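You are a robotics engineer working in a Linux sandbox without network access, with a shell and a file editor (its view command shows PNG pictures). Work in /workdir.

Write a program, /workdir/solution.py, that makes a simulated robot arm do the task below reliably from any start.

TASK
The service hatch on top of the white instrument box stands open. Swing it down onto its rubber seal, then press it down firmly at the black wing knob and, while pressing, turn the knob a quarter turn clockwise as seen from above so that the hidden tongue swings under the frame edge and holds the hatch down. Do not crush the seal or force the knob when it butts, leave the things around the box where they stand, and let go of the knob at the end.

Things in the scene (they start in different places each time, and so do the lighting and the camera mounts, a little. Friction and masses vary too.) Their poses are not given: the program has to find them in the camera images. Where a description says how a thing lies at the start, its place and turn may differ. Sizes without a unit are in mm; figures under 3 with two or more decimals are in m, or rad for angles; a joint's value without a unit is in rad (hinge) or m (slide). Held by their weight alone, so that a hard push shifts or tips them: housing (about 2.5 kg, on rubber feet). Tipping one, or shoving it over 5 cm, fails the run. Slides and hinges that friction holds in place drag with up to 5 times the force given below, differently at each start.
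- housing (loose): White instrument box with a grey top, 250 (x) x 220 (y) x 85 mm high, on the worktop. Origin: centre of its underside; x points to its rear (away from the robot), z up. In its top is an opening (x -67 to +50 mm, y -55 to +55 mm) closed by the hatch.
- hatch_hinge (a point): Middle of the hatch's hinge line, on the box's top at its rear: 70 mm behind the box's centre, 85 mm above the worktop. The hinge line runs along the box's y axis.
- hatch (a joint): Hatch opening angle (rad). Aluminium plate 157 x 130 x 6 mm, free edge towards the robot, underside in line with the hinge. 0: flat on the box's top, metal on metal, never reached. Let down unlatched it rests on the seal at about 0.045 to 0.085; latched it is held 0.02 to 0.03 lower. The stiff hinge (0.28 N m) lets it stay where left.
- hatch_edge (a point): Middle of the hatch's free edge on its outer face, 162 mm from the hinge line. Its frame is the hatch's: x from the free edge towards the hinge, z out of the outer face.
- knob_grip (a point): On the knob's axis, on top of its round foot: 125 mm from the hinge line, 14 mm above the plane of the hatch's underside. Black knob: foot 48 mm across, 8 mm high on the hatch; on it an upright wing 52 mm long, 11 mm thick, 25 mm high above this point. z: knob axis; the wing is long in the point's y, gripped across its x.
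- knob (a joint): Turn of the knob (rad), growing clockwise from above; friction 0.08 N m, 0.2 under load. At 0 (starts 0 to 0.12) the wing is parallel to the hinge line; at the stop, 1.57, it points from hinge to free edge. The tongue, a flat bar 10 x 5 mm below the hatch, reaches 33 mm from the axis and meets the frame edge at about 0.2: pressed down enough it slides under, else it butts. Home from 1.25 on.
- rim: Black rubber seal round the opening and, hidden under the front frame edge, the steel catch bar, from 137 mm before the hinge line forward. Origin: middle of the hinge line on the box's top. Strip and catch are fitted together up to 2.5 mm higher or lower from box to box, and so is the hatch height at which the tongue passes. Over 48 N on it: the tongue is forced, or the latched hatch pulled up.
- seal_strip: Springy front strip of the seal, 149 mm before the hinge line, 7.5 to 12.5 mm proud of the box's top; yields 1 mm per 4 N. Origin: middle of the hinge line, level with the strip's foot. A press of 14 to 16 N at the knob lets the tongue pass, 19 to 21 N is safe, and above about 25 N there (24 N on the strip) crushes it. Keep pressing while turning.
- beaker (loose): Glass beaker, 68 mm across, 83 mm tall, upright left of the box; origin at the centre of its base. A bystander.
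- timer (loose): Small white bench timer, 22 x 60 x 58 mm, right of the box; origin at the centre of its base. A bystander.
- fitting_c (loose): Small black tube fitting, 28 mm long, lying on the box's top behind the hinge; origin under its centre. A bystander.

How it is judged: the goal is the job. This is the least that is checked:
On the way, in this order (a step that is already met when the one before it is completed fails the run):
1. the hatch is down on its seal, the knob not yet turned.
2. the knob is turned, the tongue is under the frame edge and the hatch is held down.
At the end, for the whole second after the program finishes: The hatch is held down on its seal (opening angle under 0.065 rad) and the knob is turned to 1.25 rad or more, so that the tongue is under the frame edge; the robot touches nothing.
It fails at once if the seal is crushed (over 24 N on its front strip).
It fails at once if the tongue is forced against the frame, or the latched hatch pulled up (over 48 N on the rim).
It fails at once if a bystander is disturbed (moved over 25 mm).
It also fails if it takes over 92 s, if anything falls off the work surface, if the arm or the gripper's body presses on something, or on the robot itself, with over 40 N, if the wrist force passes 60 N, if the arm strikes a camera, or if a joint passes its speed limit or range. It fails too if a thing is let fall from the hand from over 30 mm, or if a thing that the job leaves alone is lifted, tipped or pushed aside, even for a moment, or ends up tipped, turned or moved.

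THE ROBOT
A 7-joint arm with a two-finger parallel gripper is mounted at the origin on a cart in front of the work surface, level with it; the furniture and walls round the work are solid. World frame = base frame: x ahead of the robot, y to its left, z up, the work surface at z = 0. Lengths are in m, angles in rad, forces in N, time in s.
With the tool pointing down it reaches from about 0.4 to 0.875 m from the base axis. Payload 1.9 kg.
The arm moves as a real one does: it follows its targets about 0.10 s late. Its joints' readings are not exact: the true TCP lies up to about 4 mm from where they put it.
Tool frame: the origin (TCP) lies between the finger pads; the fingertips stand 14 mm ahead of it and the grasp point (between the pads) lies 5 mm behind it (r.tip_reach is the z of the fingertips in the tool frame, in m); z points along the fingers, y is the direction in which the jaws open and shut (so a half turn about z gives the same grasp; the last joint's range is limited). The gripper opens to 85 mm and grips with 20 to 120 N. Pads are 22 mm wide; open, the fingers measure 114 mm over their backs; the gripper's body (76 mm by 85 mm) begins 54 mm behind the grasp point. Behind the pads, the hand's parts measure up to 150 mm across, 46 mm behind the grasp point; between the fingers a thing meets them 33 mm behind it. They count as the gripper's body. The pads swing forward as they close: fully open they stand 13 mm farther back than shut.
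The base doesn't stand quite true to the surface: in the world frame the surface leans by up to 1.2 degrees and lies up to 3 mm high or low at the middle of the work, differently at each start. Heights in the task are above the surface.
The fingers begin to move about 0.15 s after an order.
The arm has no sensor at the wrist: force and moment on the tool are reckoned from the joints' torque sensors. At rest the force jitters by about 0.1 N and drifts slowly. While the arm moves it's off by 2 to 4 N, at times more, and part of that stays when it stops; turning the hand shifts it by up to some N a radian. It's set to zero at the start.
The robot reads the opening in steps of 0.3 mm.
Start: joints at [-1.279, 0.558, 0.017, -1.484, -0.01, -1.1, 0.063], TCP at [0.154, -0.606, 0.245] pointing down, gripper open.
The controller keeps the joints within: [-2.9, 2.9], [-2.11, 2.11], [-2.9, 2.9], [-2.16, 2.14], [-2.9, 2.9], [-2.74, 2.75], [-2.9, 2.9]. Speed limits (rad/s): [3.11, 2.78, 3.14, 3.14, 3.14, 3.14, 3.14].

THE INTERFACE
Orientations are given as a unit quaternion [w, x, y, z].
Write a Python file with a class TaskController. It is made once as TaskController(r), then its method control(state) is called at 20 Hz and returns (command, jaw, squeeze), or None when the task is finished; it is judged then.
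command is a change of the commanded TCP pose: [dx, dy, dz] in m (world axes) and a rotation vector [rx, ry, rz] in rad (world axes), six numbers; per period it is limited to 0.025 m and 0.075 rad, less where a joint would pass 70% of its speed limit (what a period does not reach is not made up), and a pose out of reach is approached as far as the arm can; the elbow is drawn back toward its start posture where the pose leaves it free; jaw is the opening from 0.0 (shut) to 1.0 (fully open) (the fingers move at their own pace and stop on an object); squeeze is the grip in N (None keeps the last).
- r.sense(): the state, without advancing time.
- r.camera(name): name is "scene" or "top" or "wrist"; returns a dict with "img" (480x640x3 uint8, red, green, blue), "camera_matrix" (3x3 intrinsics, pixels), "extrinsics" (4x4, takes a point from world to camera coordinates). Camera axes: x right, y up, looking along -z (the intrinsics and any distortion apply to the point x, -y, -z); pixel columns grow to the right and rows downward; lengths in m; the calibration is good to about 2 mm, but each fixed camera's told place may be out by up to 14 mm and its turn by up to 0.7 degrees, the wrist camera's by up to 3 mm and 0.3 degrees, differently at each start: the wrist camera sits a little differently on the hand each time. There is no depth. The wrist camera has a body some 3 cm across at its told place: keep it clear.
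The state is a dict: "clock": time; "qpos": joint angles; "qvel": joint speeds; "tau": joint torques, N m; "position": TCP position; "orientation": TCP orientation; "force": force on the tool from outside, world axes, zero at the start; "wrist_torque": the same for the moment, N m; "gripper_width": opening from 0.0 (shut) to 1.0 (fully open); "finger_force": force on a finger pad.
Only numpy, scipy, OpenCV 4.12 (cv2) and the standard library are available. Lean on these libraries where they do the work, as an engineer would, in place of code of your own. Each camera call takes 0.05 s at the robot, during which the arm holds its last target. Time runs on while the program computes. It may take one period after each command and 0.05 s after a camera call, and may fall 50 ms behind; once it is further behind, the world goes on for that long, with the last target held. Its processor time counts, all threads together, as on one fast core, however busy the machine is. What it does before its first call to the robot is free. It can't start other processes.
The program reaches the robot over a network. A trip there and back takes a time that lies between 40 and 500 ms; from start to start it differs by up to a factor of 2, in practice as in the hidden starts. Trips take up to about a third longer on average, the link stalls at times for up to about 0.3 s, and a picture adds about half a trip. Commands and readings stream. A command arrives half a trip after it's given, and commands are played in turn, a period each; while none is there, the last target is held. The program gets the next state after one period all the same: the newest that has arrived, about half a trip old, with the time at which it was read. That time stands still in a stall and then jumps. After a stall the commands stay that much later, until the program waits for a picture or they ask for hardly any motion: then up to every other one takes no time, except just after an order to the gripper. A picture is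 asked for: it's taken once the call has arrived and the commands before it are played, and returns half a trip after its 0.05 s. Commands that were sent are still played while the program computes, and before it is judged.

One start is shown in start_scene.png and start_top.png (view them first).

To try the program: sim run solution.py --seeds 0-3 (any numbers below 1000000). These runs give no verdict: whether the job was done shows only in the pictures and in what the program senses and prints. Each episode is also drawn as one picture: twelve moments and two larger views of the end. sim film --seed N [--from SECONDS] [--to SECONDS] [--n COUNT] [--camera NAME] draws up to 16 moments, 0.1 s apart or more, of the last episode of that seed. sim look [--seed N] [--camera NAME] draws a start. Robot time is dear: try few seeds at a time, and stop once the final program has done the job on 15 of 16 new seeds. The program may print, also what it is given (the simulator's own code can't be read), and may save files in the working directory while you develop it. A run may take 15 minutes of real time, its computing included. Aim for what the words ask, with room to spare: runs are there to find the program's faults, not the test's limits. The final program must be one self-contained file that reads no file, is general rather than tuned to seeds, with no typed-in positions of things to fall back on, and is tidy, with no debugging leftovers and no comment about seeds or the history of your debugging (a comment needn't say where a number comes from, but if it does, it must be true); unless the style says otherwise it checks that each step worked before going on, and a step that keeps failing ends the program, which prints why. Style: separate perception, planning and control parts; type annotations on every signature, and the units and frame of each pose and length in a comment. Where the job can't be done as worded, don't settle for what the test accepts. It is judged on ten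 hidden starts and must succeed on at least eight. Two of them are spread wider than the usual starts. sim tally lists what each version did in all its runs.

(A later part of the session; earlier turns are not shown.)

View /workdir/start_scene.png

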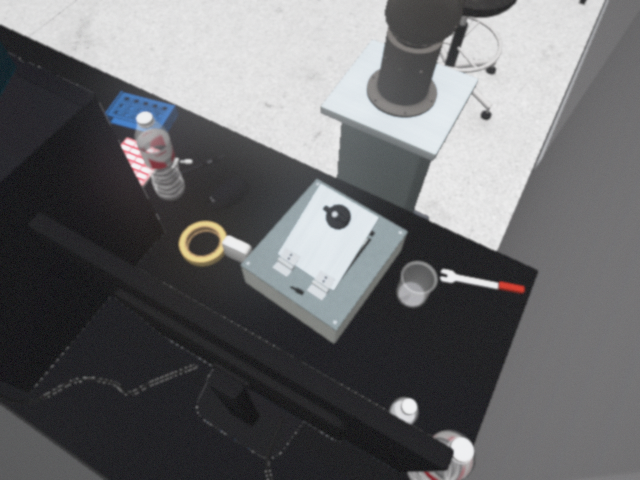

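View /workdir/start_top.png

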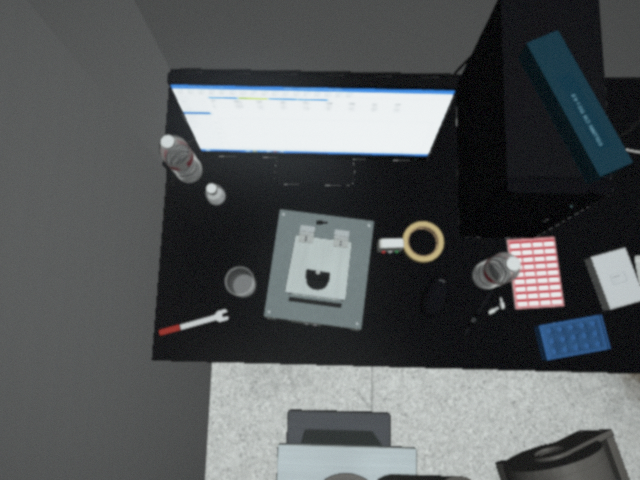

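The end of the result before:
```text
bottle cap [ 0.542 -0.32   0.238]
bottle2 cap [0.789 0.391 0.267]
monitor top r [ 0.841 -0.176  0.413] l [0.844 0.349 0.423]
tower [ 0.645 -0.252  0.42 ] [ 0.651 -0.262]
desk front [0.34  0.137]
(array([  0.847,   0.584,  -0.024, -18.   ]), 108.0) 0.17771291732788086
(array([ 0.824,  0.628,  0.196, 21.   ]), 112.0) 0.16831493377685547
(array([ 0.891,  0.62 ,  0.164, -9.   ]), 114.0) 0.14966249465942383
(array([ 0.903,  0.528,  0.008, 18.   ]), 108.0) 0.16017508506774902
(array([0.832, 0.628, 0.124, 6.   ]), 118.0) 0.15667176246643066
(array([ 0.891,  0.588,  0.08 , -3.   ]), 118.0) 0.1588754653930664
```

```bash
cd /workdir; cat > dev/probe1.py <<'E'
import numpy as np, pickle, os, cv2
from scipy.spatial.transform import Rotation as R
np.set_printoptions(precision=4,suppress=True)
F=np.diag([1,-1,-1,1.])
def find(c):
    p=c['camera_matrix']@(F@c['extrinsics'])[:3]
    res=.004; x0,y0=.2,-.5
    H=np.c_[p[:,0],p[:,1],p[:,2]*.085+p[:,3]]@np.array([[res,0,x0],[0,res,y0],[0,0,1]])
    g=cv2.warpPerspective(cv2.cvtColor(c['img'],cv2.COLOR_RGB2GRAY),H,(200,275),flags=cv2.WARP_INVERSE_MAP|cv2.INTER_LINEAR)
    m=(g>55).astype(np.float32); best=[]
    u,v=np.meshgrid(*[np.arange(-50,51)*res]*2)
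    for yaw in np.radians(np.arange(-60,61,3)):
        c,s=np.cos(yaw),np.sin(yaw)
        dd=np.maximum(abs(c*u+s*v)-.125,abs(-s*u+c*v)-.11)
        i=(dd<0)&(dd>-.03); o=(dd>0)&(dd<.025)
        sc=cv2.filter2D(m,-1,(i/i.sum()-o/o.sum()).astype(np.float32))
        _,mx,_,l=cv2.minMaxLoc(sc); best.append((mx,x0+l[0]*res,y0+l[1]*res,yaw))
    return max(best)
def down(yaw): return R.from_euler('z',yaw)*R.from_euler('x',np.pi)
class TaskController:
    def __init__(s,r):
        s.r=r; s.st=r.sense(); s.p=s.st['position'].copy(); s.R=R.from_quat(s.st['orientation'],scalar_first=True)
        s.jaw=1.; s.log=[]; s.pics=[]; s.g=s.run()
    def step(s,p,Rr):
        c=np.r_[p-s.p,(Rr*s.R.inv()).as_rotvec()]; s.p=p; s.R=Rr
        s.log.append((s.st,p,Rr.as_quat()))
        yield c,s.jaw,None
    def move(s,p,Rr,v=.25,w=.9):
        p=np.array(p); p0,R0=s.p,s.R; rv=(Rr*R0.inv()).as_rotvec()
        n=int(max(np.linalg.norm(p-p0)/v,np.linalg.norm(rv)/w,.3)*1.5*20)
        for i in range(1,n+1):
            t=i/n; t=t*t*(3-2*t); yield from s.step(p0+t*(p-p0),R.from_rotvec(t*rv)*R0)
    def wait(s,t):
        for i in range(int(t*20)): yield from s.step(s.p,s.R)
    def pic(s,n='wrist'):
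        c=s.r.camera(n); st=s.r.sense(); s.pics.append((n,c,st)); 
        print(n,st['clock'],st['position'],s.p-st['position'],(s.R*R.from_quat(st['orientation'],scalar_first=True).inv()).as_rotvec(),st['qpos'],st['force'],st['wrist_torque']); return c
    def run(s):
        sc,x,y,yaw=find(s.pic('top')); s.pic('scene'); print(sc,x,y,yaw)
        yield from s.move([.33,-.36,.38],down(-.5))
        B=R.from_euler('z',yaw); c=np.array([x,y,0])
        yield from s.move(c+B.apply([-.03,-.03,.36]),down(yaw+np.pi/2)); yield from s.wait(.6); s.pic()
        yield from s.move(c+B.apply([-.03,-.03,.30]),down(yaw+np.pi/2)); yield from s.wait(.6); s.pic()
        yield from s.move(c+B.apply([-.03,0,.36]),down(yaw)); yield from s.wait(.6); s.pic()
        s.jaw=0
        yield from s.move(c+B.apply([-.10,-.03,.33]),down(yaw+np.pi/2)); yield from s.wait(.6); s.pic()
        # free-air slow descent and turn
        yield from s.move(s.p+[0,0,-.01],s.R,v=.004); yield from s.wait(1)
        yield from s.move(s.p,down(yaw),w=.5); yield from s.wait(1)
        k=len([f for f in os.listdir('/workdir/data') if f.startswith('p1_')])
        pickle.dump((s.pics,s.log),open(f'/workdir/data/p1_{k}.pkl','wb'))
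    def control(s,st):
        s.st=st
        return next(s.g,None)
E
sim run dev/probe1.py --seeds 0; sim run dev/probe1.py --seeds 3
```

```text
seed 0: ran (26.67 s, 0.11 s of it while the program computed)
  peaks (forces smoothed over 0.04 s; joint_speed as a share of its limit): {'wrist_N': 1.61, 'joint_speed': 0.27}
  printed:
    top 0.2 [ 0.1539 -0.6055  0.2452] [-0.      0.0001 -0.0008] [ 0.0012  0.0004 -0.    ] [-1.2788  0.5576  0.0174 -1.4848 -0.0102 -1.0996  0.0626] [-0.3621 -0.1533 -0.0694] [-0.0267  0.052  -0.0083]
    scene 0.5667 [ 0.1539 -0.6055  0.2453] [-0.      0.0001 -0.0009] [ 0.0013  0.0004 -0.    ] [-1.2788  0.5575  0.0174 -1.4848 -0.0102 -1.0996  0.0626] [-0.3168 -0.4709 -0.0779] [-0.0624  0.0535 -0.0223]
    0.8479217290878296 0.5840000000000001 -0.023999999999999966 -0.3141592653589793
    wrist 6.275 [ 0.5462 -0.0441  0.3609] [-0.      0.0008 -0.0009] [-0.0001  0.0006 -0.0001] [-0.2009  0.2941  0.2444 -1.5808 -0.0733 -1.2751 -1.202 ] [ -7.5867 -14.6787  -1.2594] [-2.5376  1.2439  0.7855]
    wrist 7.6 [ 0.5444 -0.0436  0.2997] [0.0018 0.0004 0.0003] [-0.0013 -0.0031  0.0001] [-0.1249  0.3508  0.1442 -1.664  -0.053  -1.1338 -1.2232] [ -7.2541 -14.3412  -0.7409] [-2.4479  1.1929  0.7624]
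    wrist 11.1167 [ 0.5575 -0.0146  0.3626] [-0.0021 -0.0001 -0.0026] [-0.0007  0.0063  0.0003] [ 0.1135  0.3735 -0.1137 -1.4761  0.0438 -1.2882  0.3101] [-8.7404 -2.1908 -0.9049] [-0.4     1.5088  0.2806]
    wrist 14.5917 [ 0.4769 -0.0223  0.3292] [0.0027 0.0006 0.0008] [-0.0004 -0.0048 -0.0005] [ 0.0054  0.2251  0.0227 -1.7631 -0.0049 -1.1581 -1.2276] [ -8.6225 -15.1149  -0.4293] [-2.5925  1.4602  0.8425]
seed 0 drawn, picture: /workdir/pics/film_2_0.png
1 run
seed 3: ran (27.39 s, 0.11 s of it while the program computed)
  peaks (forces smoothed over 0.04 s; joint_speed as a share of its limit): {'wrist_N': 1.57, 'joint_speed': 0.29}
  printed:
    top 0.1667 [ 0.1539 -0.6054  0.2444] [ 0. -0.  0.] [-0. -0.  0.] [-1.2788  0.5589  0.0174 -1.4848 -0.0102 -1.0996  0.0626] [-0.065  -0.0158 -0.0378] [0.0036 0.004  0.0031]
    scene 0.4917 [ 0.1539 -0.6054  0.2444] [ 0.  0. -0.] [ 0. -0. -0.] [-1.2788  0.5589  0.0174 -1.4848 -0.0102 -1.0996  0.0626] [-0.0435 -0.0268 -0.0264] [-0.0125  0.0039 -0.0015]
    0.8700619339942932 0.5 -0.008000000000000007 0.3141592653589793
    wrist 7.2333 [ 0.4809 -0.0469  0.361 ] [-0.0001  0.0011 -0.001 ] [ 0.0007 -0.0002 -0.0004] [-0.1618  0.1852  0.1631 -1.7257 -0.0325 -1.2334 -1.876 ] [-2.6936 -3.42   -0.2372] [-0.2207  0.1768  0.1206]
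    wrist 8.575 [ 0.4797 -0.0462  0.3004] [ 0.0011  0.0004 -0.0004] [-0.0015 -0.0019  0.0002] [-0.0883  0.2469  0.0764 -1.8128 -0.0194 -1.0845 -1.8898] [-2.1777 -3.3192 -2.2592] [-0.2944  0.1422  0.1049]
    wrist 12.0417 [ 0.4721 -0.0162  0.3613] [-0.0006 -0.001  -0.0013] [-0.0047  0.0034  0.0015] [ 0.1558  0.2222 -0.1486 -1.6885  0.0396 -1.23   -0.315 ] [-3.5327 -0.6491 -2.9359] [-0.0591  0.342  -0.0159]
    wrist 15.5083 [ 0.4136 -0.0685  0.3318] [ 0.0006  0.0011 -0.0018] [ 0.0005  0.001  -0.0007] [-0.0142  0.1308 -0.077  -1.877   0.0106 -1.1332 -1.9807] [-3.2451 -3.7007 -2.1145] [-0.3222  0.1995  0.15  ]
seed 3 drawn, picture: /workdir/pics/film_3_3.png
1 run
```

```bash
cd /workdir; cat > dev/t1.py <<'E'
import pickle,numpy as np,cv2
rows=[]
for k in (0,1):
    pics,log=pickle.load(open(f'data/p1_{k}.pkl','rb'))
    I=[c['img'][...,::-1] for n,c,s in pics if n=='wrist']
    cv2.imwrite(f'/tmp/w{k}.png',np.vstack([np.hstack(I[:2]),np.hstack(I[2:])]))
E
python3 dev/t1.py; python3 -c "import matplotlib; print(matplotlib.__version__)"
```

View /tmp/w0.png

View /tmp/w1.png

```text
Traceback (most recent call last):
  File "<string>", line 1, in <module>
    import matplotlib; print(matplotlib.__version__)
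    ^^^^^^^^^^^^^^^^^
ModuleNotFoundError: No module named 'matplotlib'
```

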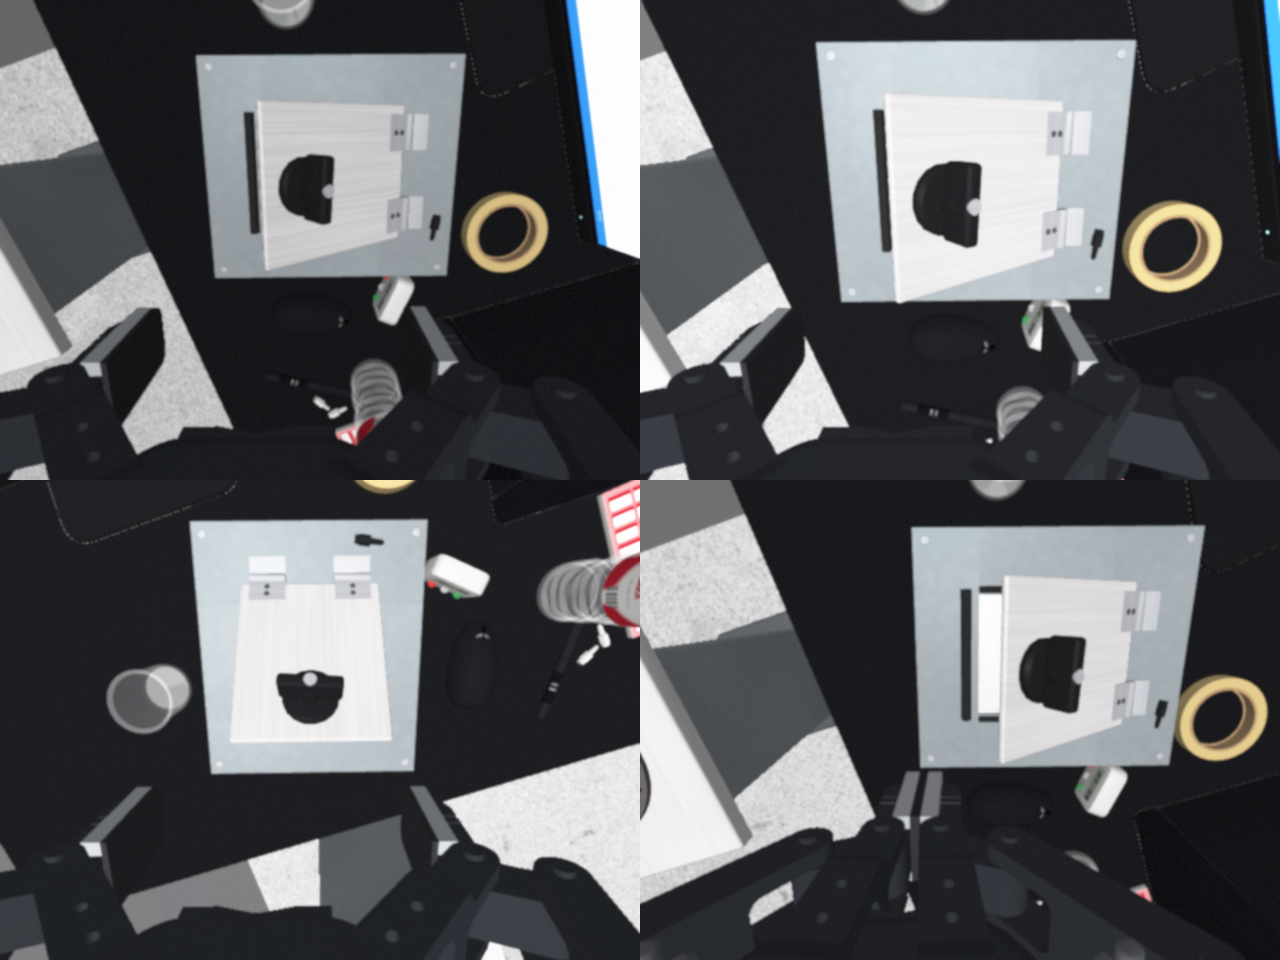

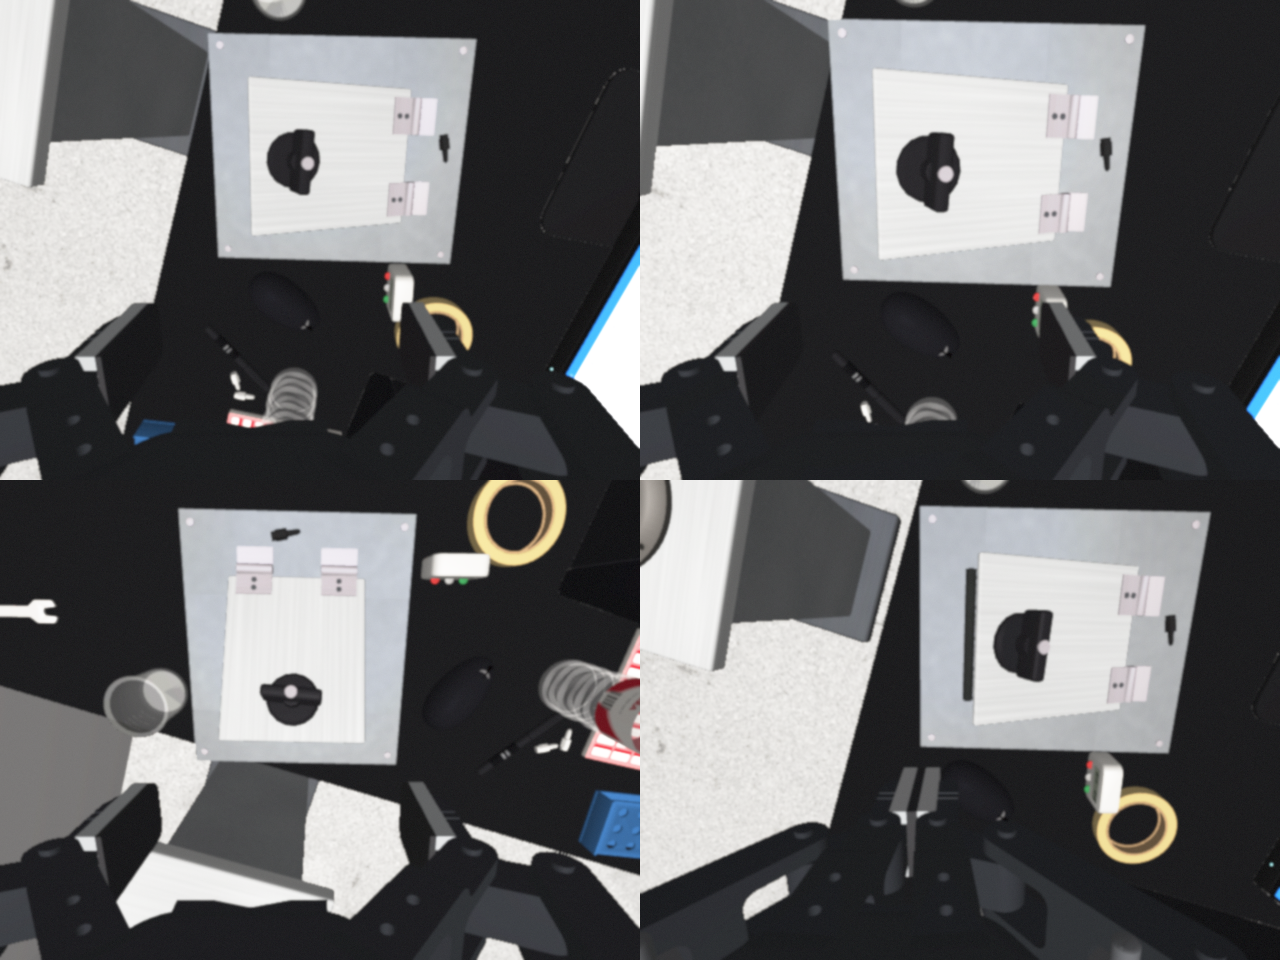

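```bash
cd /workdir; cat > dev/plot.py <<'E'
import numpy as np,cv2
COL=[(0,0,220),(0,150,0),(220,0,0),(0,150,200),(150,0,150),(100,100,100),(0,0,0)]
def panel(x,Y,title,w=1400,h=220):
    Y=np.asarray(Y,float).reshape(len(x),-1); x=np.asarray(x,float)
    im=np.full((h,w,3),255,np.uint8); lo,hi=np.nanmin(Y),np.nanmax(Y); hi+=1e-9
    fx=lambda v:60+(v-x.min())/(np.ptp(x)+1e-12)*(w-70); fy=lambda v:h-20-(v-lo)/(hi-lo)*(h-35)
    def ticks(a,b,n):
        s=10**np.floor(np.log10((b-a)/n)); s*=min([1,2,5,10],key=lambda m:abs(np.log((b-a)/n/s/m))); return np.arange(np.ceil(a/s),b/s+1e-9)*s
    for t in ticks(lo,hi,6): cv2.line(im,(60,int(fy(t))),(w,int(fy(t))),(225,)*3); cv2.putText(im,f'{t:.4g}',(2,int(fy(t))+4),0,.4,(0,0,0))
    for t in ticks(x.min(),x.max()+1e-9,w//80): cv2.line(im,(int(fx(t)),0),(int(fx(t)),h-20),(225,)*3); cv2.putText(im,f'{t:.4g}',(int(fx(t))-8,h-5),0,.4,(0,0,0))
    for j in range(Y.shape[1]): cv2.polylines(im,[(np.c_[fx(x),fy(Y[:,j])]*16).astype(np.int32)],False,COL[j],1,cv2.LINE_AA,4)
    cv2.putText(im,title,(70,12),0,.45,(0,0,0)); return im
E
cat > dev/t2.py <<'E'
import pickle,sys; sys.path.insert(0,'dev')
from plot import *
from scipy.spatial.transform import Rotation as R
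out=[]
for k in (0,1):
    pics,log=pickle.load(open(f'data/p1_{k}.pkl','rb'))
    g=lambda n:np.array([l[0][n] for l in log]); t=g('clock'); pc=np.array([l[1] for l in log])
    e=np.clip((pc-g('position'))*1e3,-5,5)
    out+=[panel(t,e,'cmd-pos mm'),panel(t,g('force'),'F'),panel(t,g('wrist_torque'),'T',h=160)]
    m=t>t[-1]-11
    out+=[panel(t[m],np.c_[(g('position')-pc[-1])[m],(pc-pc[-1])[m,2]]*1e3,'pos')]
cv2.imwrite('/tmp/p.png',np.vstack(out))
E
python3 dev/t2.py
```

View /tmp/p.png

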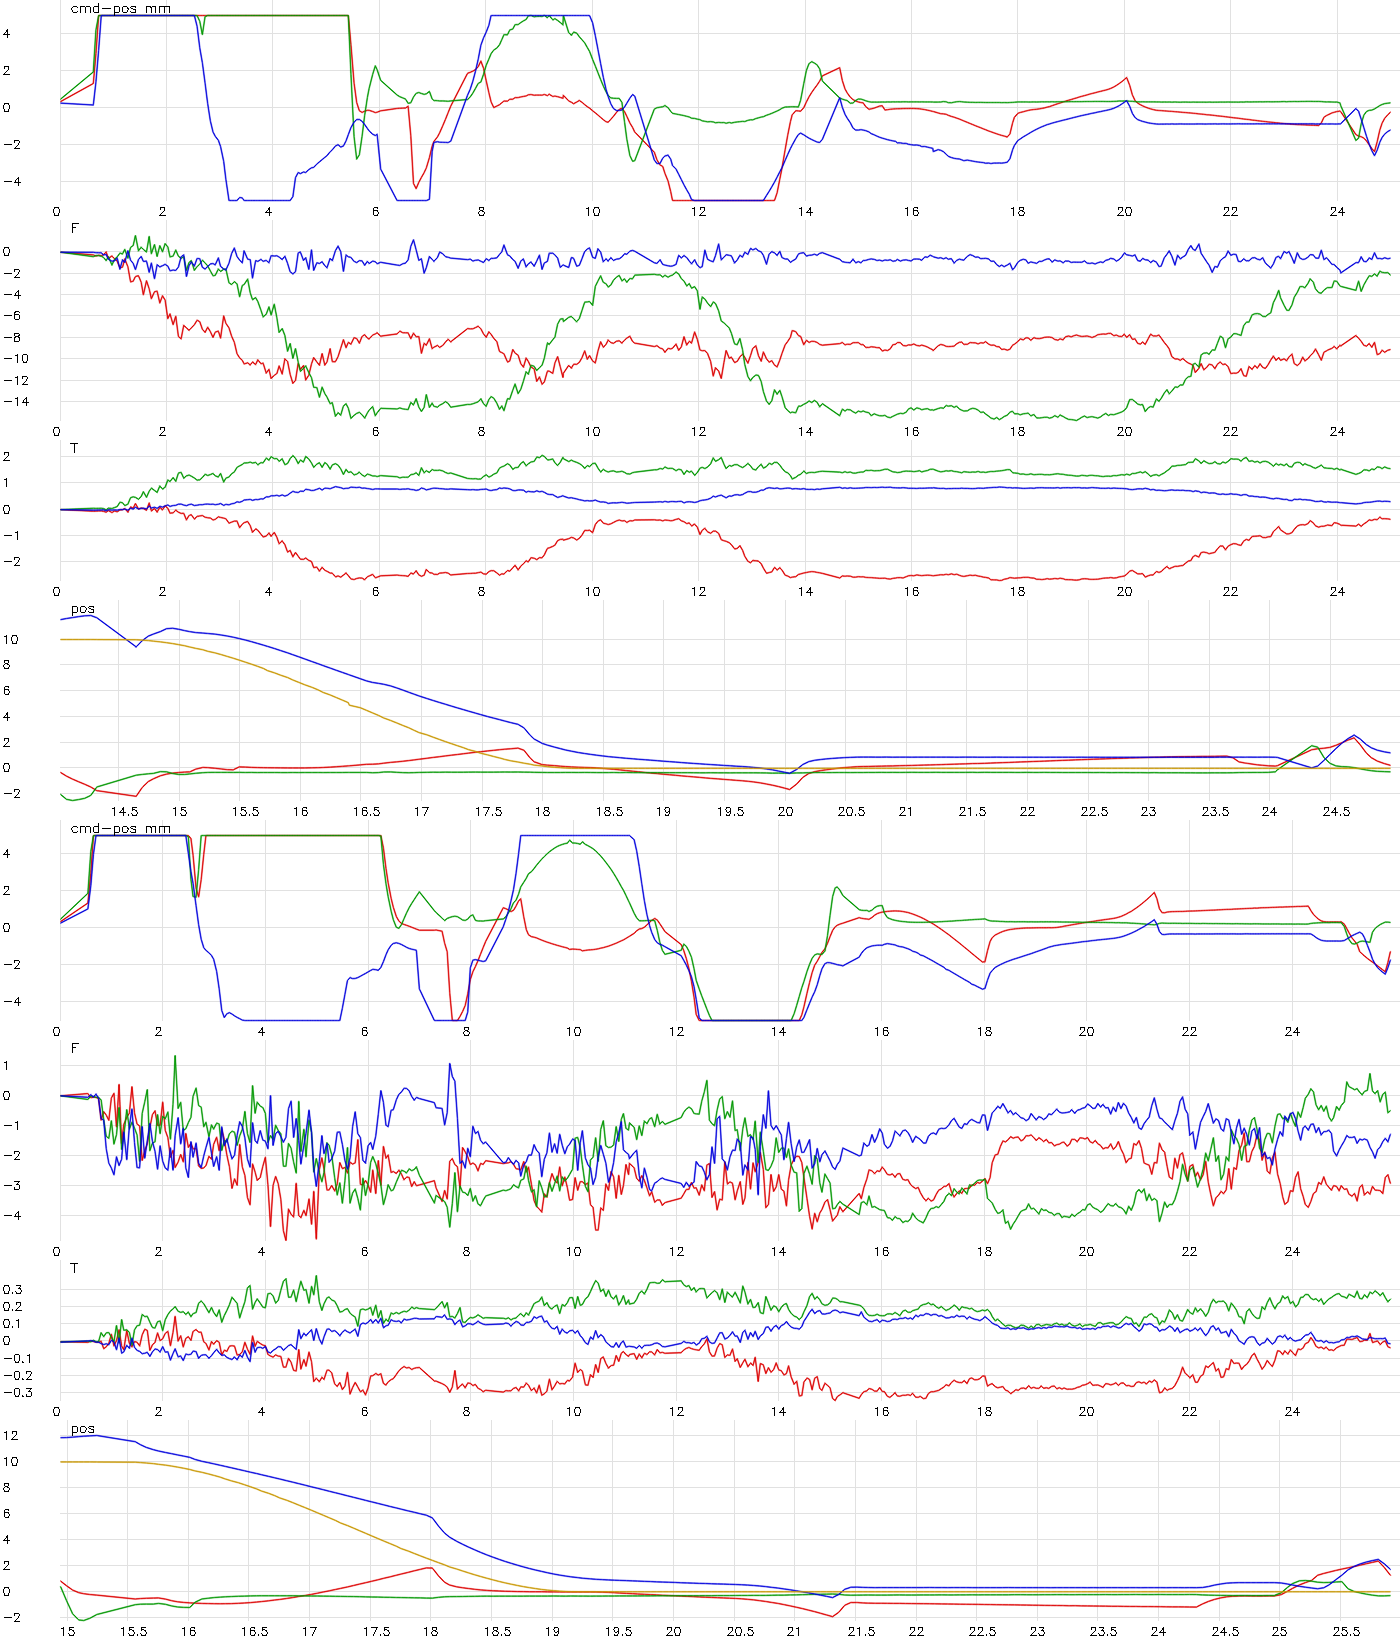

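```bash
cd /workdir; cat > dev/t3.py <<'E'
import pickle,sys; sys.path.insert(0,'dev')
from plot import *
from scipy.spatial.transform import Rotation as R
out=[]
for k in (0,1):
    pics,log=pickle.load(open(f'data/p1_{k}.pkl','rb'))
    g=lambda n:np.array([l[0][n] for l in log]); t=g('clock'); pc=np.array([l[1] for l in log])
    m=t>t[-1]-11
    q=g('qpos'); er=(R.from_quat(g('orientation'),scalar_first=True)*R.from_quat([l[2] for l in log]).inv()).as_rotvec()
    out+=[panel(t[m],(q-q[-60])[m,:6]*1e3,'q mrad (r,g,b,orange,purple,grey)',h=330),panel(t[m],(g('tau')-g('tau')[-60])[m],'tau'),panel(t[m],np.clip(er[m]*1e3,-15,15),'rot err')]
cv2.imwrite('/tmp/p.png',np.vstack(out))
E
python3 dev/t3.py
```

View /tmp/p.png

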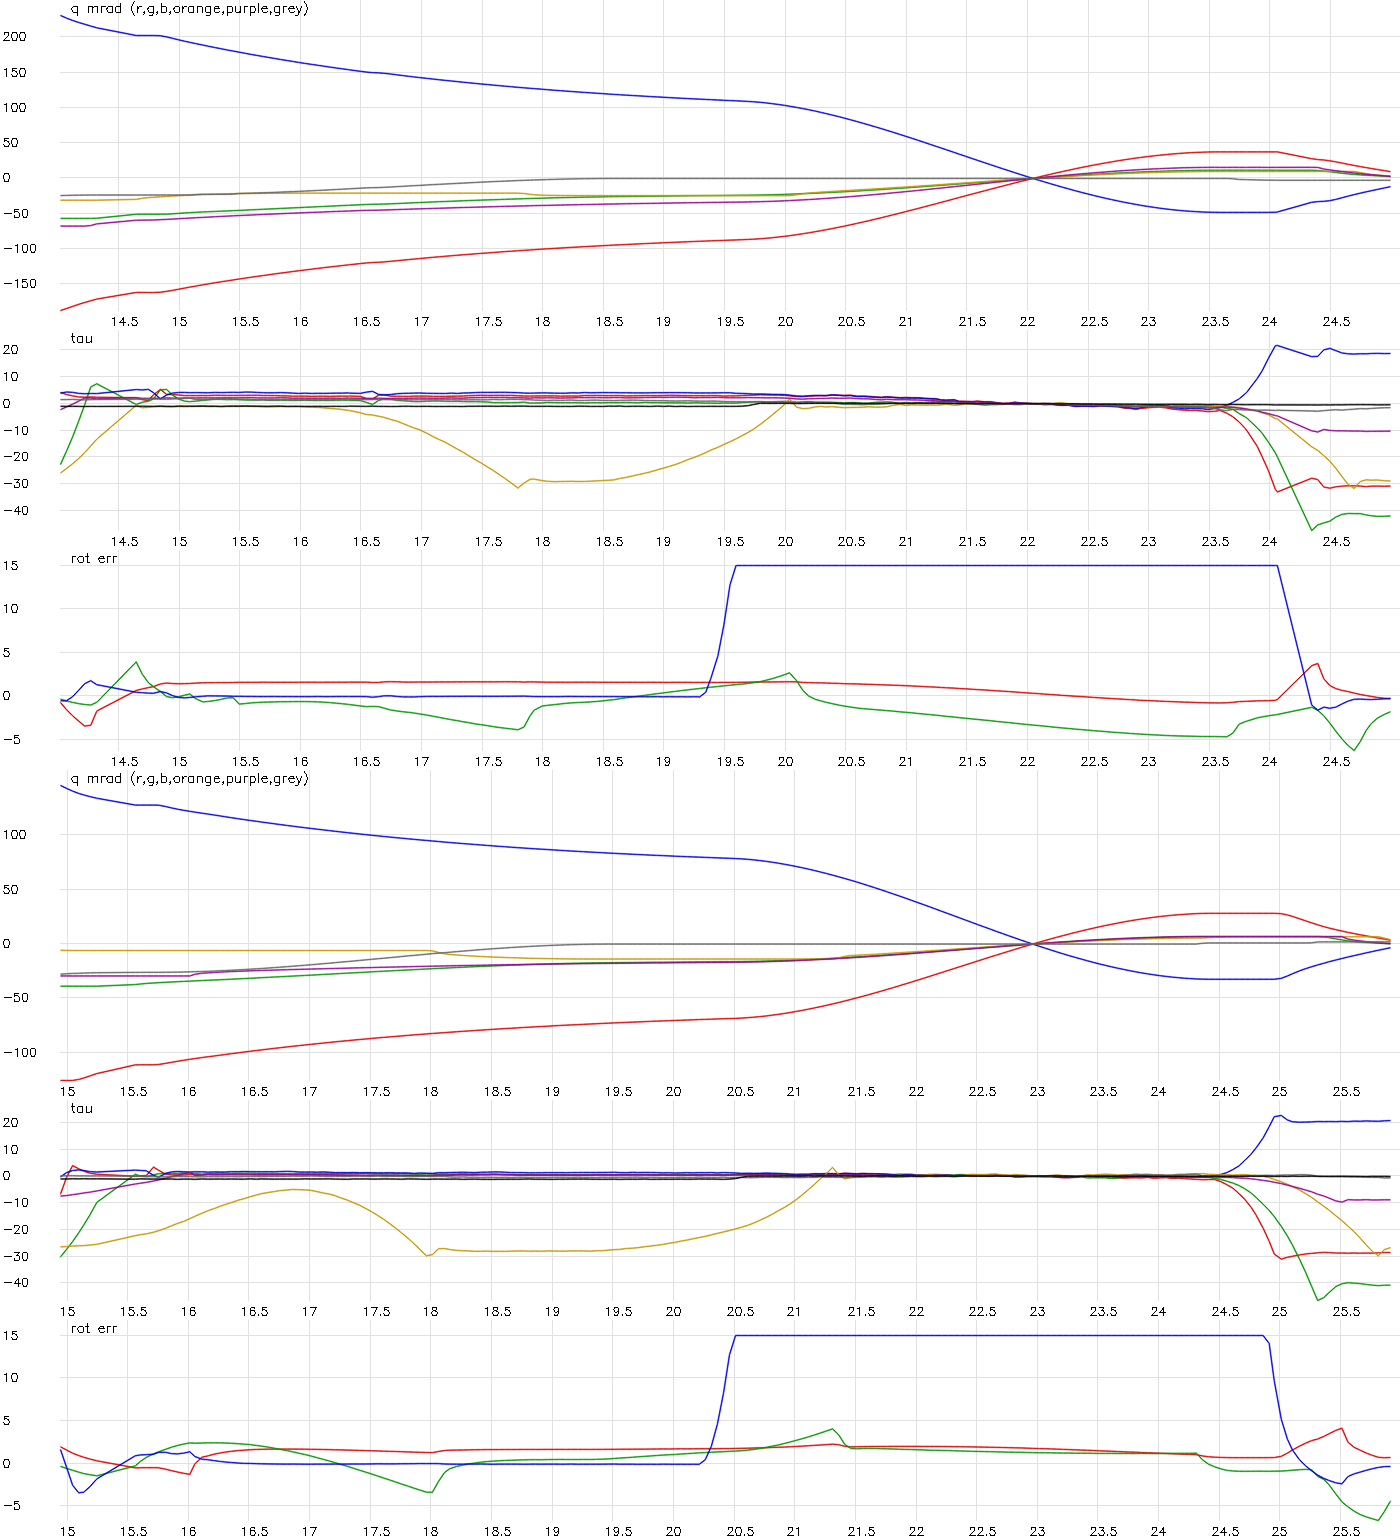

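```bash
cd /workdir; cat > dev/t4.py <<'E'
import pickle,sys,numpy as np
from scipy.spatial.transform import Rotation as R
from scipy.optimize import least_squares
np.set_printoptions(precision=5,suppress=True,linewidth=150)
L=[l for k in (0,1) for l in pickle.load(open(f'data/p1_{k}.pkl','rb'))[1]][::2]
q=np.array([l[0]['qpos'] for l in L]);p=np.array([l[0]['position'] for l in L]);Q=R.from_quat([l[0]['orientation'] for l in L],scalar_first=True)
import itertools
best=[]
for s in itertools.product([1,-1],repeat=6):
    ax=np.array([[0,0,1],[0,s[0],0],[0,0,s[1]],[0,s[2],0],[0,0,s[3]],[0,s[4],0],[0,0,s[5]]],float)
    M=R.identity(len(q))
    for j in range(7): M=M*R.from_rotvec(q[:,j:j+1]*ax[j])
    D=M.inv()*Q; best.append(((D*D.mean().inv()).magnitude().std(),s,D.mean().as_rotvec()))
best.sort(key=lambda b:b[0]); print(best[:3])
s=best[0][1]; ax=np.array([[0,0,1],[0,s[0],0],[0,0,s[1]],[0,s[2],0],[0,0,s[3]],[0,s[4],0],[0,0,s[5]]],float)
M=R.identity(len(q)); A=[M.as_matrix()[:,:,[2]]]
for j in range(7):
    M=M*R.from_rotvec(q[:,j:j+1]*ax[j]); A.append(M.as_matrix()[:,:,[0,1] if j%2==0 else [0,2]])
A=np.concatenate(A,2).reshape(len(q)*3,-1); x,*_=np.linalg.lstsq(A,p.ravel(),rcond=None); print(x[0],x[1:].reshape(-1,2),abs(A@x-p.ravel()).max())
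E
python3 dev/t4.py
```

```text
[(np.float64(1.21768166379498e-16), (1, 1, -1, 1, -1, 1), array([ 0.     , -0.     ,  3.14158])), (np.float64(0.004425551739850668), (-1, 1, 1, 1, 1, 1), array([-0.00605,  0.00038,  3.14157])), (np.float64(0.03508614340073303), (1, 1, -1, -1, -1, 1), array([-0.00036, -0.01482, -3.13473]))]
0.30142000000001845 [[ 0.       0.09   ]
 [-0.       0.50982]
 [ 0.      -0.0698 ]
 [ 0.       0.39569]
 [ 0.      -0.05402]
 [ 0.       0.30842]
 [-0.       0.     ]] 1.6653345369377348e-15
```

```bash
cd /workdir; cat > dev/kin.py <<'E'
import numpy as np
from scipy.spatial.transform import Rotation as R
AX=np.array([[0,0,1],[0,1,0],[0,0,1],[0,-1,0],[0,0,1],[0,-1,0],[0,0,1]],float)
OFF=np.array([[0,.09,0],[0,0,.50982],[0,-.0698,0],[0,0,.39569],[0,-.05402,0],[0,0,.30842],[0,0,0]])
Q0=np.array([-1.2788,0.5589,0.0174,-1.4848,-0.0102,-1.0996,0.0626])
import cv2
def fk(q):
    M=np.eye(3);p=np.array([0,0,.30142]);a=[];o=[]
    for j in range(7):
        a.append(M@AX[j]);o.append(p);M=M@cv2.Rodrigues(AX[j]*q[j])[0];p=p+M@OFF[j]
    a=np.array(a);J=np.vstack([np.cross(a,p-np.array(o)).T,a.T])
    return p,M@np.diag([-1,-1,1.]),J
def ik(q,p,M,k,it=3):
    for i in range(it):
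        p0,M0,J=fk(q); e=np.r_[p-p0,cv2.Rodrigues(M@M0.T)[0].ravel()]; Jp=np.linalg.pinv(J)
        q=q+Jp@e+(k*(np.eye(7)-Jp@J)@(Q0-q) if i==0 else 0)
    return q
E
cat > dev/t5.py <<'E'
import pickle,sys; sys.path.insert(0,'dev')
from plot import *; from kin import *
np.set_printoptions(precision=4,suppress=True,linewidth=150)
out=[]
for kk in (0,1):
    pics,log=pickle.load(open(f'data/p1_{kk}.pkl','rb'))
    g=lambda n:np.array([l[0][n] for l in log]); t=g('clock'); q=g('qpos')
    for k in (.015,.02,.025):
        qd=[Q0]
        for l in log: qd.append(ik(qd[-1],l[1],R.from_quat(l[2]).as_matrix(),k))
        qd=np.array(qd[1:]); print(k,[(lag,round(np.std(qd[-230-lag:-lag,2]-q[-230:,2]),4)) for lag in range(2,10)])
        if k==.02:
            lag=5+kk; e=qd[-230-lag:-lag]-q[-230:]
            out+=[panel(t[-230:],np.clip(e[:,:6]*1e3,-12,12),'e',h=300),panel(t[-230:],g('tau')[-230:,:6]-g('tau')[-60,:6],'tau')]
cv2.imwrite('/tmp/p.png',np.vstack(out))
E
python3 dev/t5.py
```

View /tmp/p.png

```text
0.015 [(2, np.float64(0.0477)), (3, np.float64(0.0485)), (4, np.float64(0.0494)), (5, np.float64(0.0503)), (6, np.float64(0.0512)), (7, np.float64(0.0522)), (8, np.float64(0.0532)), (9, np.float64(0.0543))]
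0.02 [(2, np.float64(0.0463)), (3, np.float64(0.0471)), (4, np.float64(0.048)), (5, np.float64(0.0489)), (6, np.float64(0.0498)), (7, np.float64(0.0508)), (8, np.float64(0.0519)), (9, np.float64(0.0529))]
0.025 [(2, np.float64(0.0453)), (3, np.float64(0.0461)), (4, np.float64(0.047)), (5, np.float64(0.0479)), (6, np.float64(0.0489)), (7, np.float64(0.0498)), (8, np.float64(0.0509)), (9, np.float64(0.052))]
0.015 [(2, np.float64(0.0409)), (3, np.float64(0.0409)), (4, np.float64(0.041)), (5, np.float64(0.041)), (6, np.float64(0.041)), (7, np.float64(0.041)), (8, np.float64(0.041)), (9, np.float64(0.041))]
0.02 [(2, np.float64(0.0415)), (3, np.float64(0.0415)), (4, np.float64(0.0415)), (5, np.float64(0.0415)), (6, np.float64(0.0415)), (7, np.float64(0.0415)), (8, np.float64(0.0415)), (9, np.float64(0.0415))]
0.025 [(2, np.float64(0.0424)), (3, np.float64(0.0423)), (4, np.float64(0.0423)), (5, np.float64(0.0423)), (6, np.float64(0.0423)), (7, np.float64(0.0423)), (8, np.float64(0.0423)), (9, np.float64(0.0422))]
```

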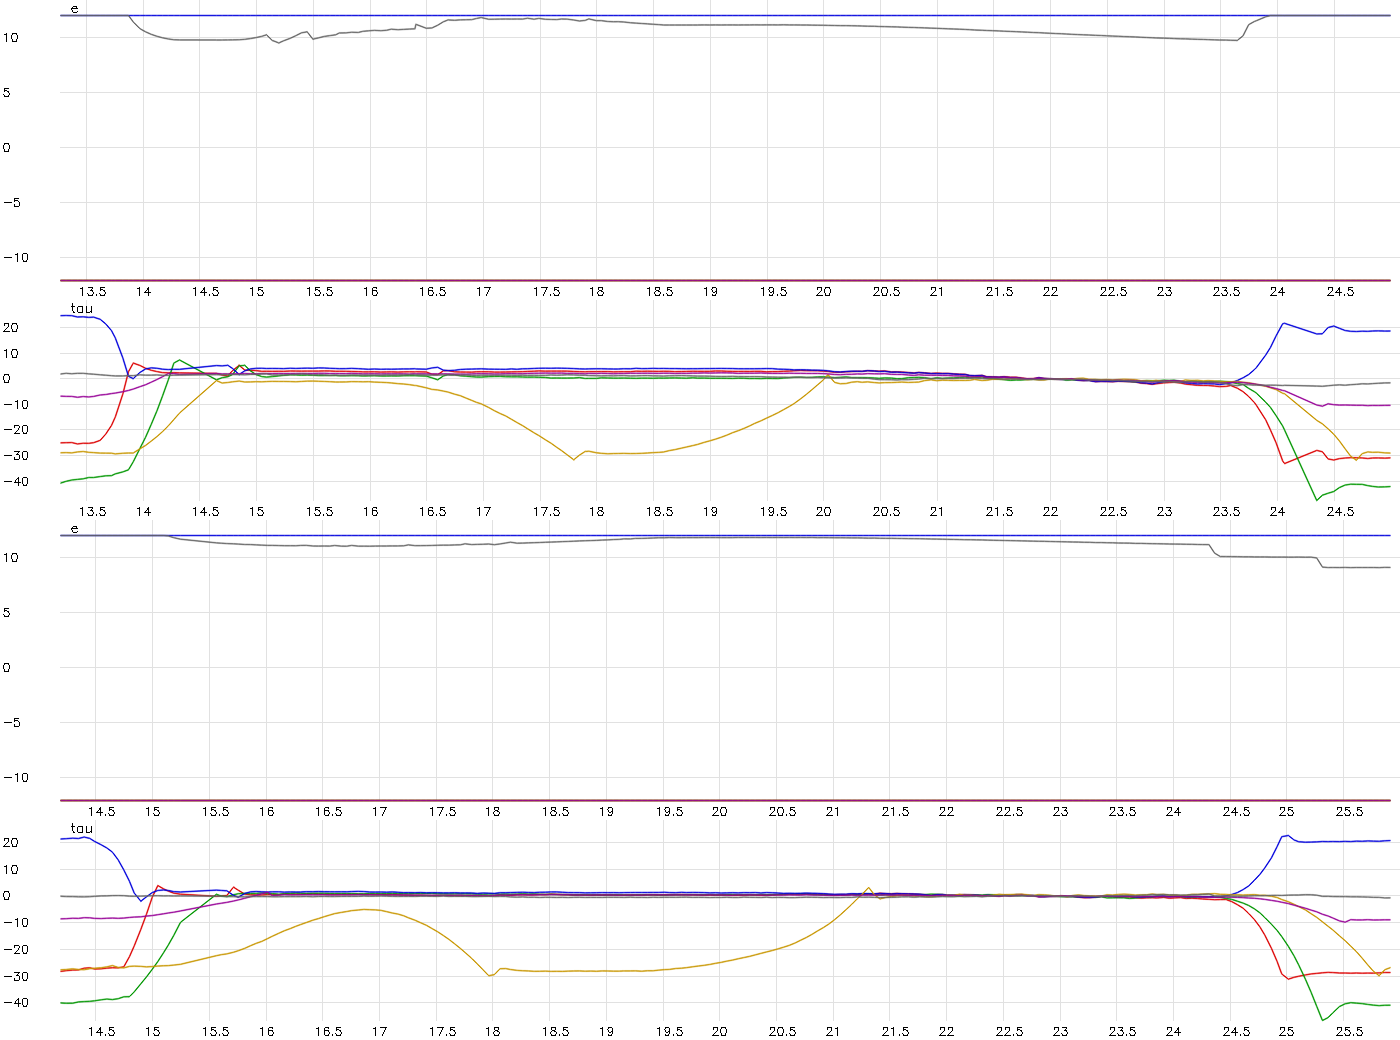

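```bash
cd /workdir; cat > dev/t6.py <<'E'
import pickle,sys; sys.path.insert(0,'dev')
from plot import *; from kin import *
from scipy.optimize import least_squares
np.set_printoptions(precision=4,suppress=True,linewidth=150)
out=[];A=[];b=[]
for kk in (0,1):
    pics,log=pickle.load(open(f'data/p1_{kk}.pkl','rb'))
    g=lambda n:np.array([l[0][n] for l in log]); t=g('clock'); q=g('qpos'); v=g('qvel')
    N=np.array([np.linalg.svd(fk(x)[2])[2][-1] for x in q]); N*=np.sign(N[:,[2]])
    print(N[-200],N[-1])
    out+=[panel(t,np.c_[(N*v).sum(1),.4*(N*(Q0-q)).sum(1)],'n.v, .4 n.(q0-q)'),panel(t,q-Q0,'q-q0')]
    ok=(abs(v[:,0])>.005)&(abs(v[:,2])>.005)
    A.append((N*(Q0-q))[ok]);b.append((N*v).sum(1)[ok])
A=np.vstack(A);b=np.concatenate(b)
r=least_squares(lambda x:A@x-b,np.zeros(7),loss='cauchy',f_scale=.002);print(r.x,np.median(abs(r.fun)))
cv2.imwrite('/tmp/p.png',np.vstack(out))
E
python3 dev/t6.py
```

View /tmp/p.png

```text
[-0.596  -0.1387  0.7312 -0.1539 -0.1777  0.0129  0.1881] [-0.5557 -0.1731  0.7213 -0.152  -0.2499  0.0236  0.2344]
[-0.6394 -0.1431  0.7219 -0.1404 -0.1191  0.006   0.1252] [-0.6172 -0.1615  0.7196 -0.1402 -0.1699  0.0096  0.1629]
[ 0.0066  1.3222  0.6608 -0.1554 -0.3073  6.6664 -0.0275] 0.00246944568192942
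```

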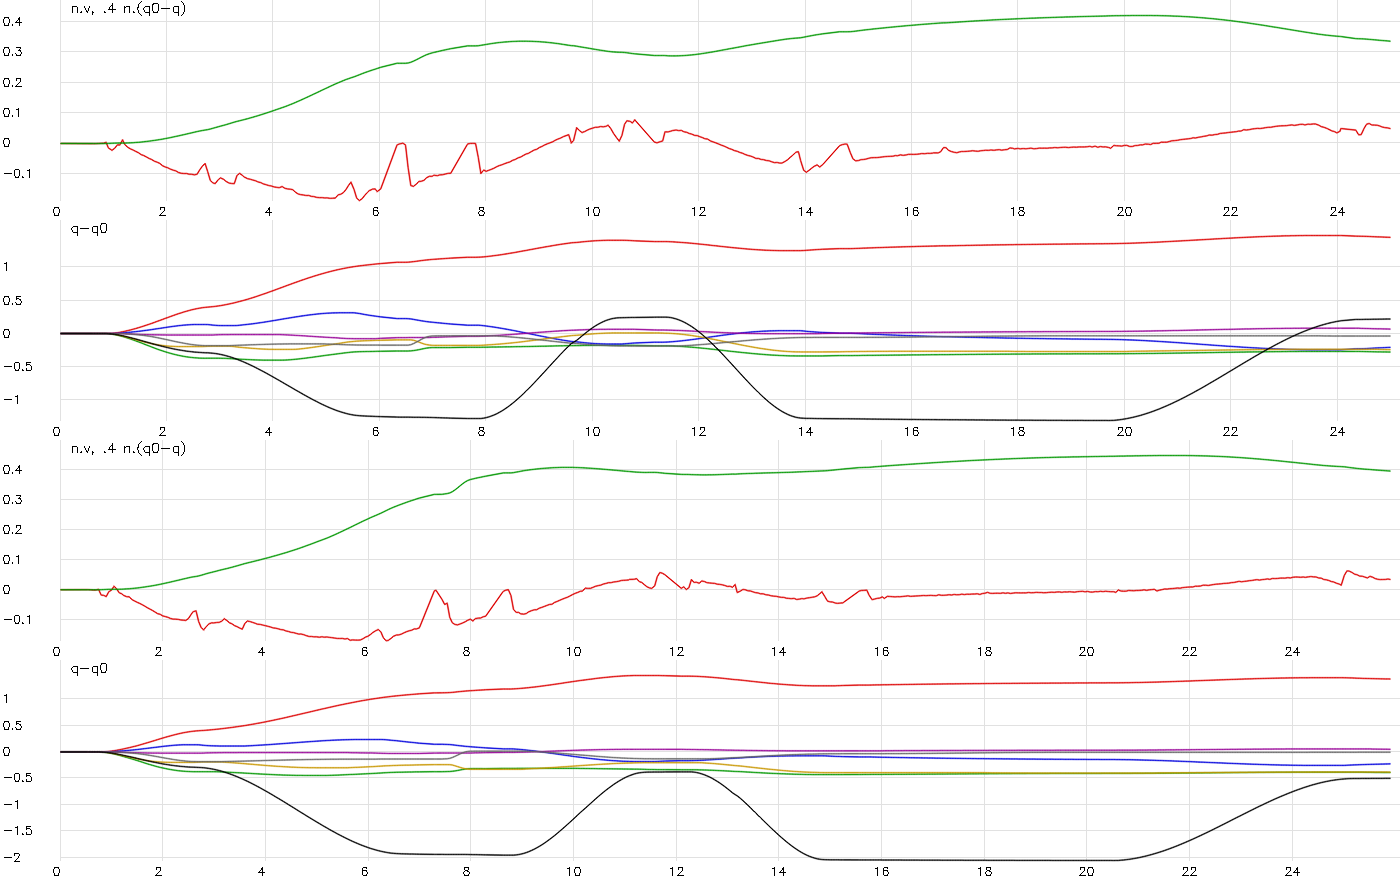

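```bash
cd /workdir; cat >> dev/t6.py <<'E'
import itertools
res=[]
for s in itertools.product([0,1],repeat=7):
    if not any(s): continue
    a=A@np.array(s); r=least_squares(lambda x:a*x-b,[.5],loss='cauchy',f_scale=.002); res.append((r.cost,s,r.x,np.median(abs(r.fun))))
res.sort(key=lambda r:r[0])
for r in res[:5]: print(r)
E
python3 dev/t6.py
```

```text
[-0.596  -0.1387  0.7312 -0.1539 -0.1777  0.0129  0.1881] [-0.5557 -0.1731  0.7213 -0.152  -0.2499  0.0236  0.2344]
[-0.6394 -0.1431  0.7219 -0.1404 -0.1191  0.006   0.1252] [-0.6172 -0.1615  0.7196 -0.1402 -0.1699  0.0096  0.1629]
[ 0.0066  1.3222  0.6608 -0.1554 -0.3073  6.6664 -0.0275] 0.00246944568192942
(np.float64(0.0026940795917841168), (0, 1, 1, 1, 0, 1, 0), array([0.6282]), np.float64(0.003472734797935445))
(np.float64(0.002737834831128021), (0, 1, 1, 1, 1, 0, 0), array([0.6084]), np.float64(0.004309404471528642))
(np.float64(0.0027755820218335514), (0, 1, 1, 1, 0, 0, 0), array([0.6258]), np.float64(0.0036676508603077605))
(np.float64(0.002780693203096933), (0, 1, 1, 1, 1, 1, 0), array([0.6124]), np.float64(0.004271849008951965))
(np.float64(0.007270108972960535), (0, 1, 1, 0, 0, 0, 0), array([0.4793]), np.float64(0.02393693841514928))
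```

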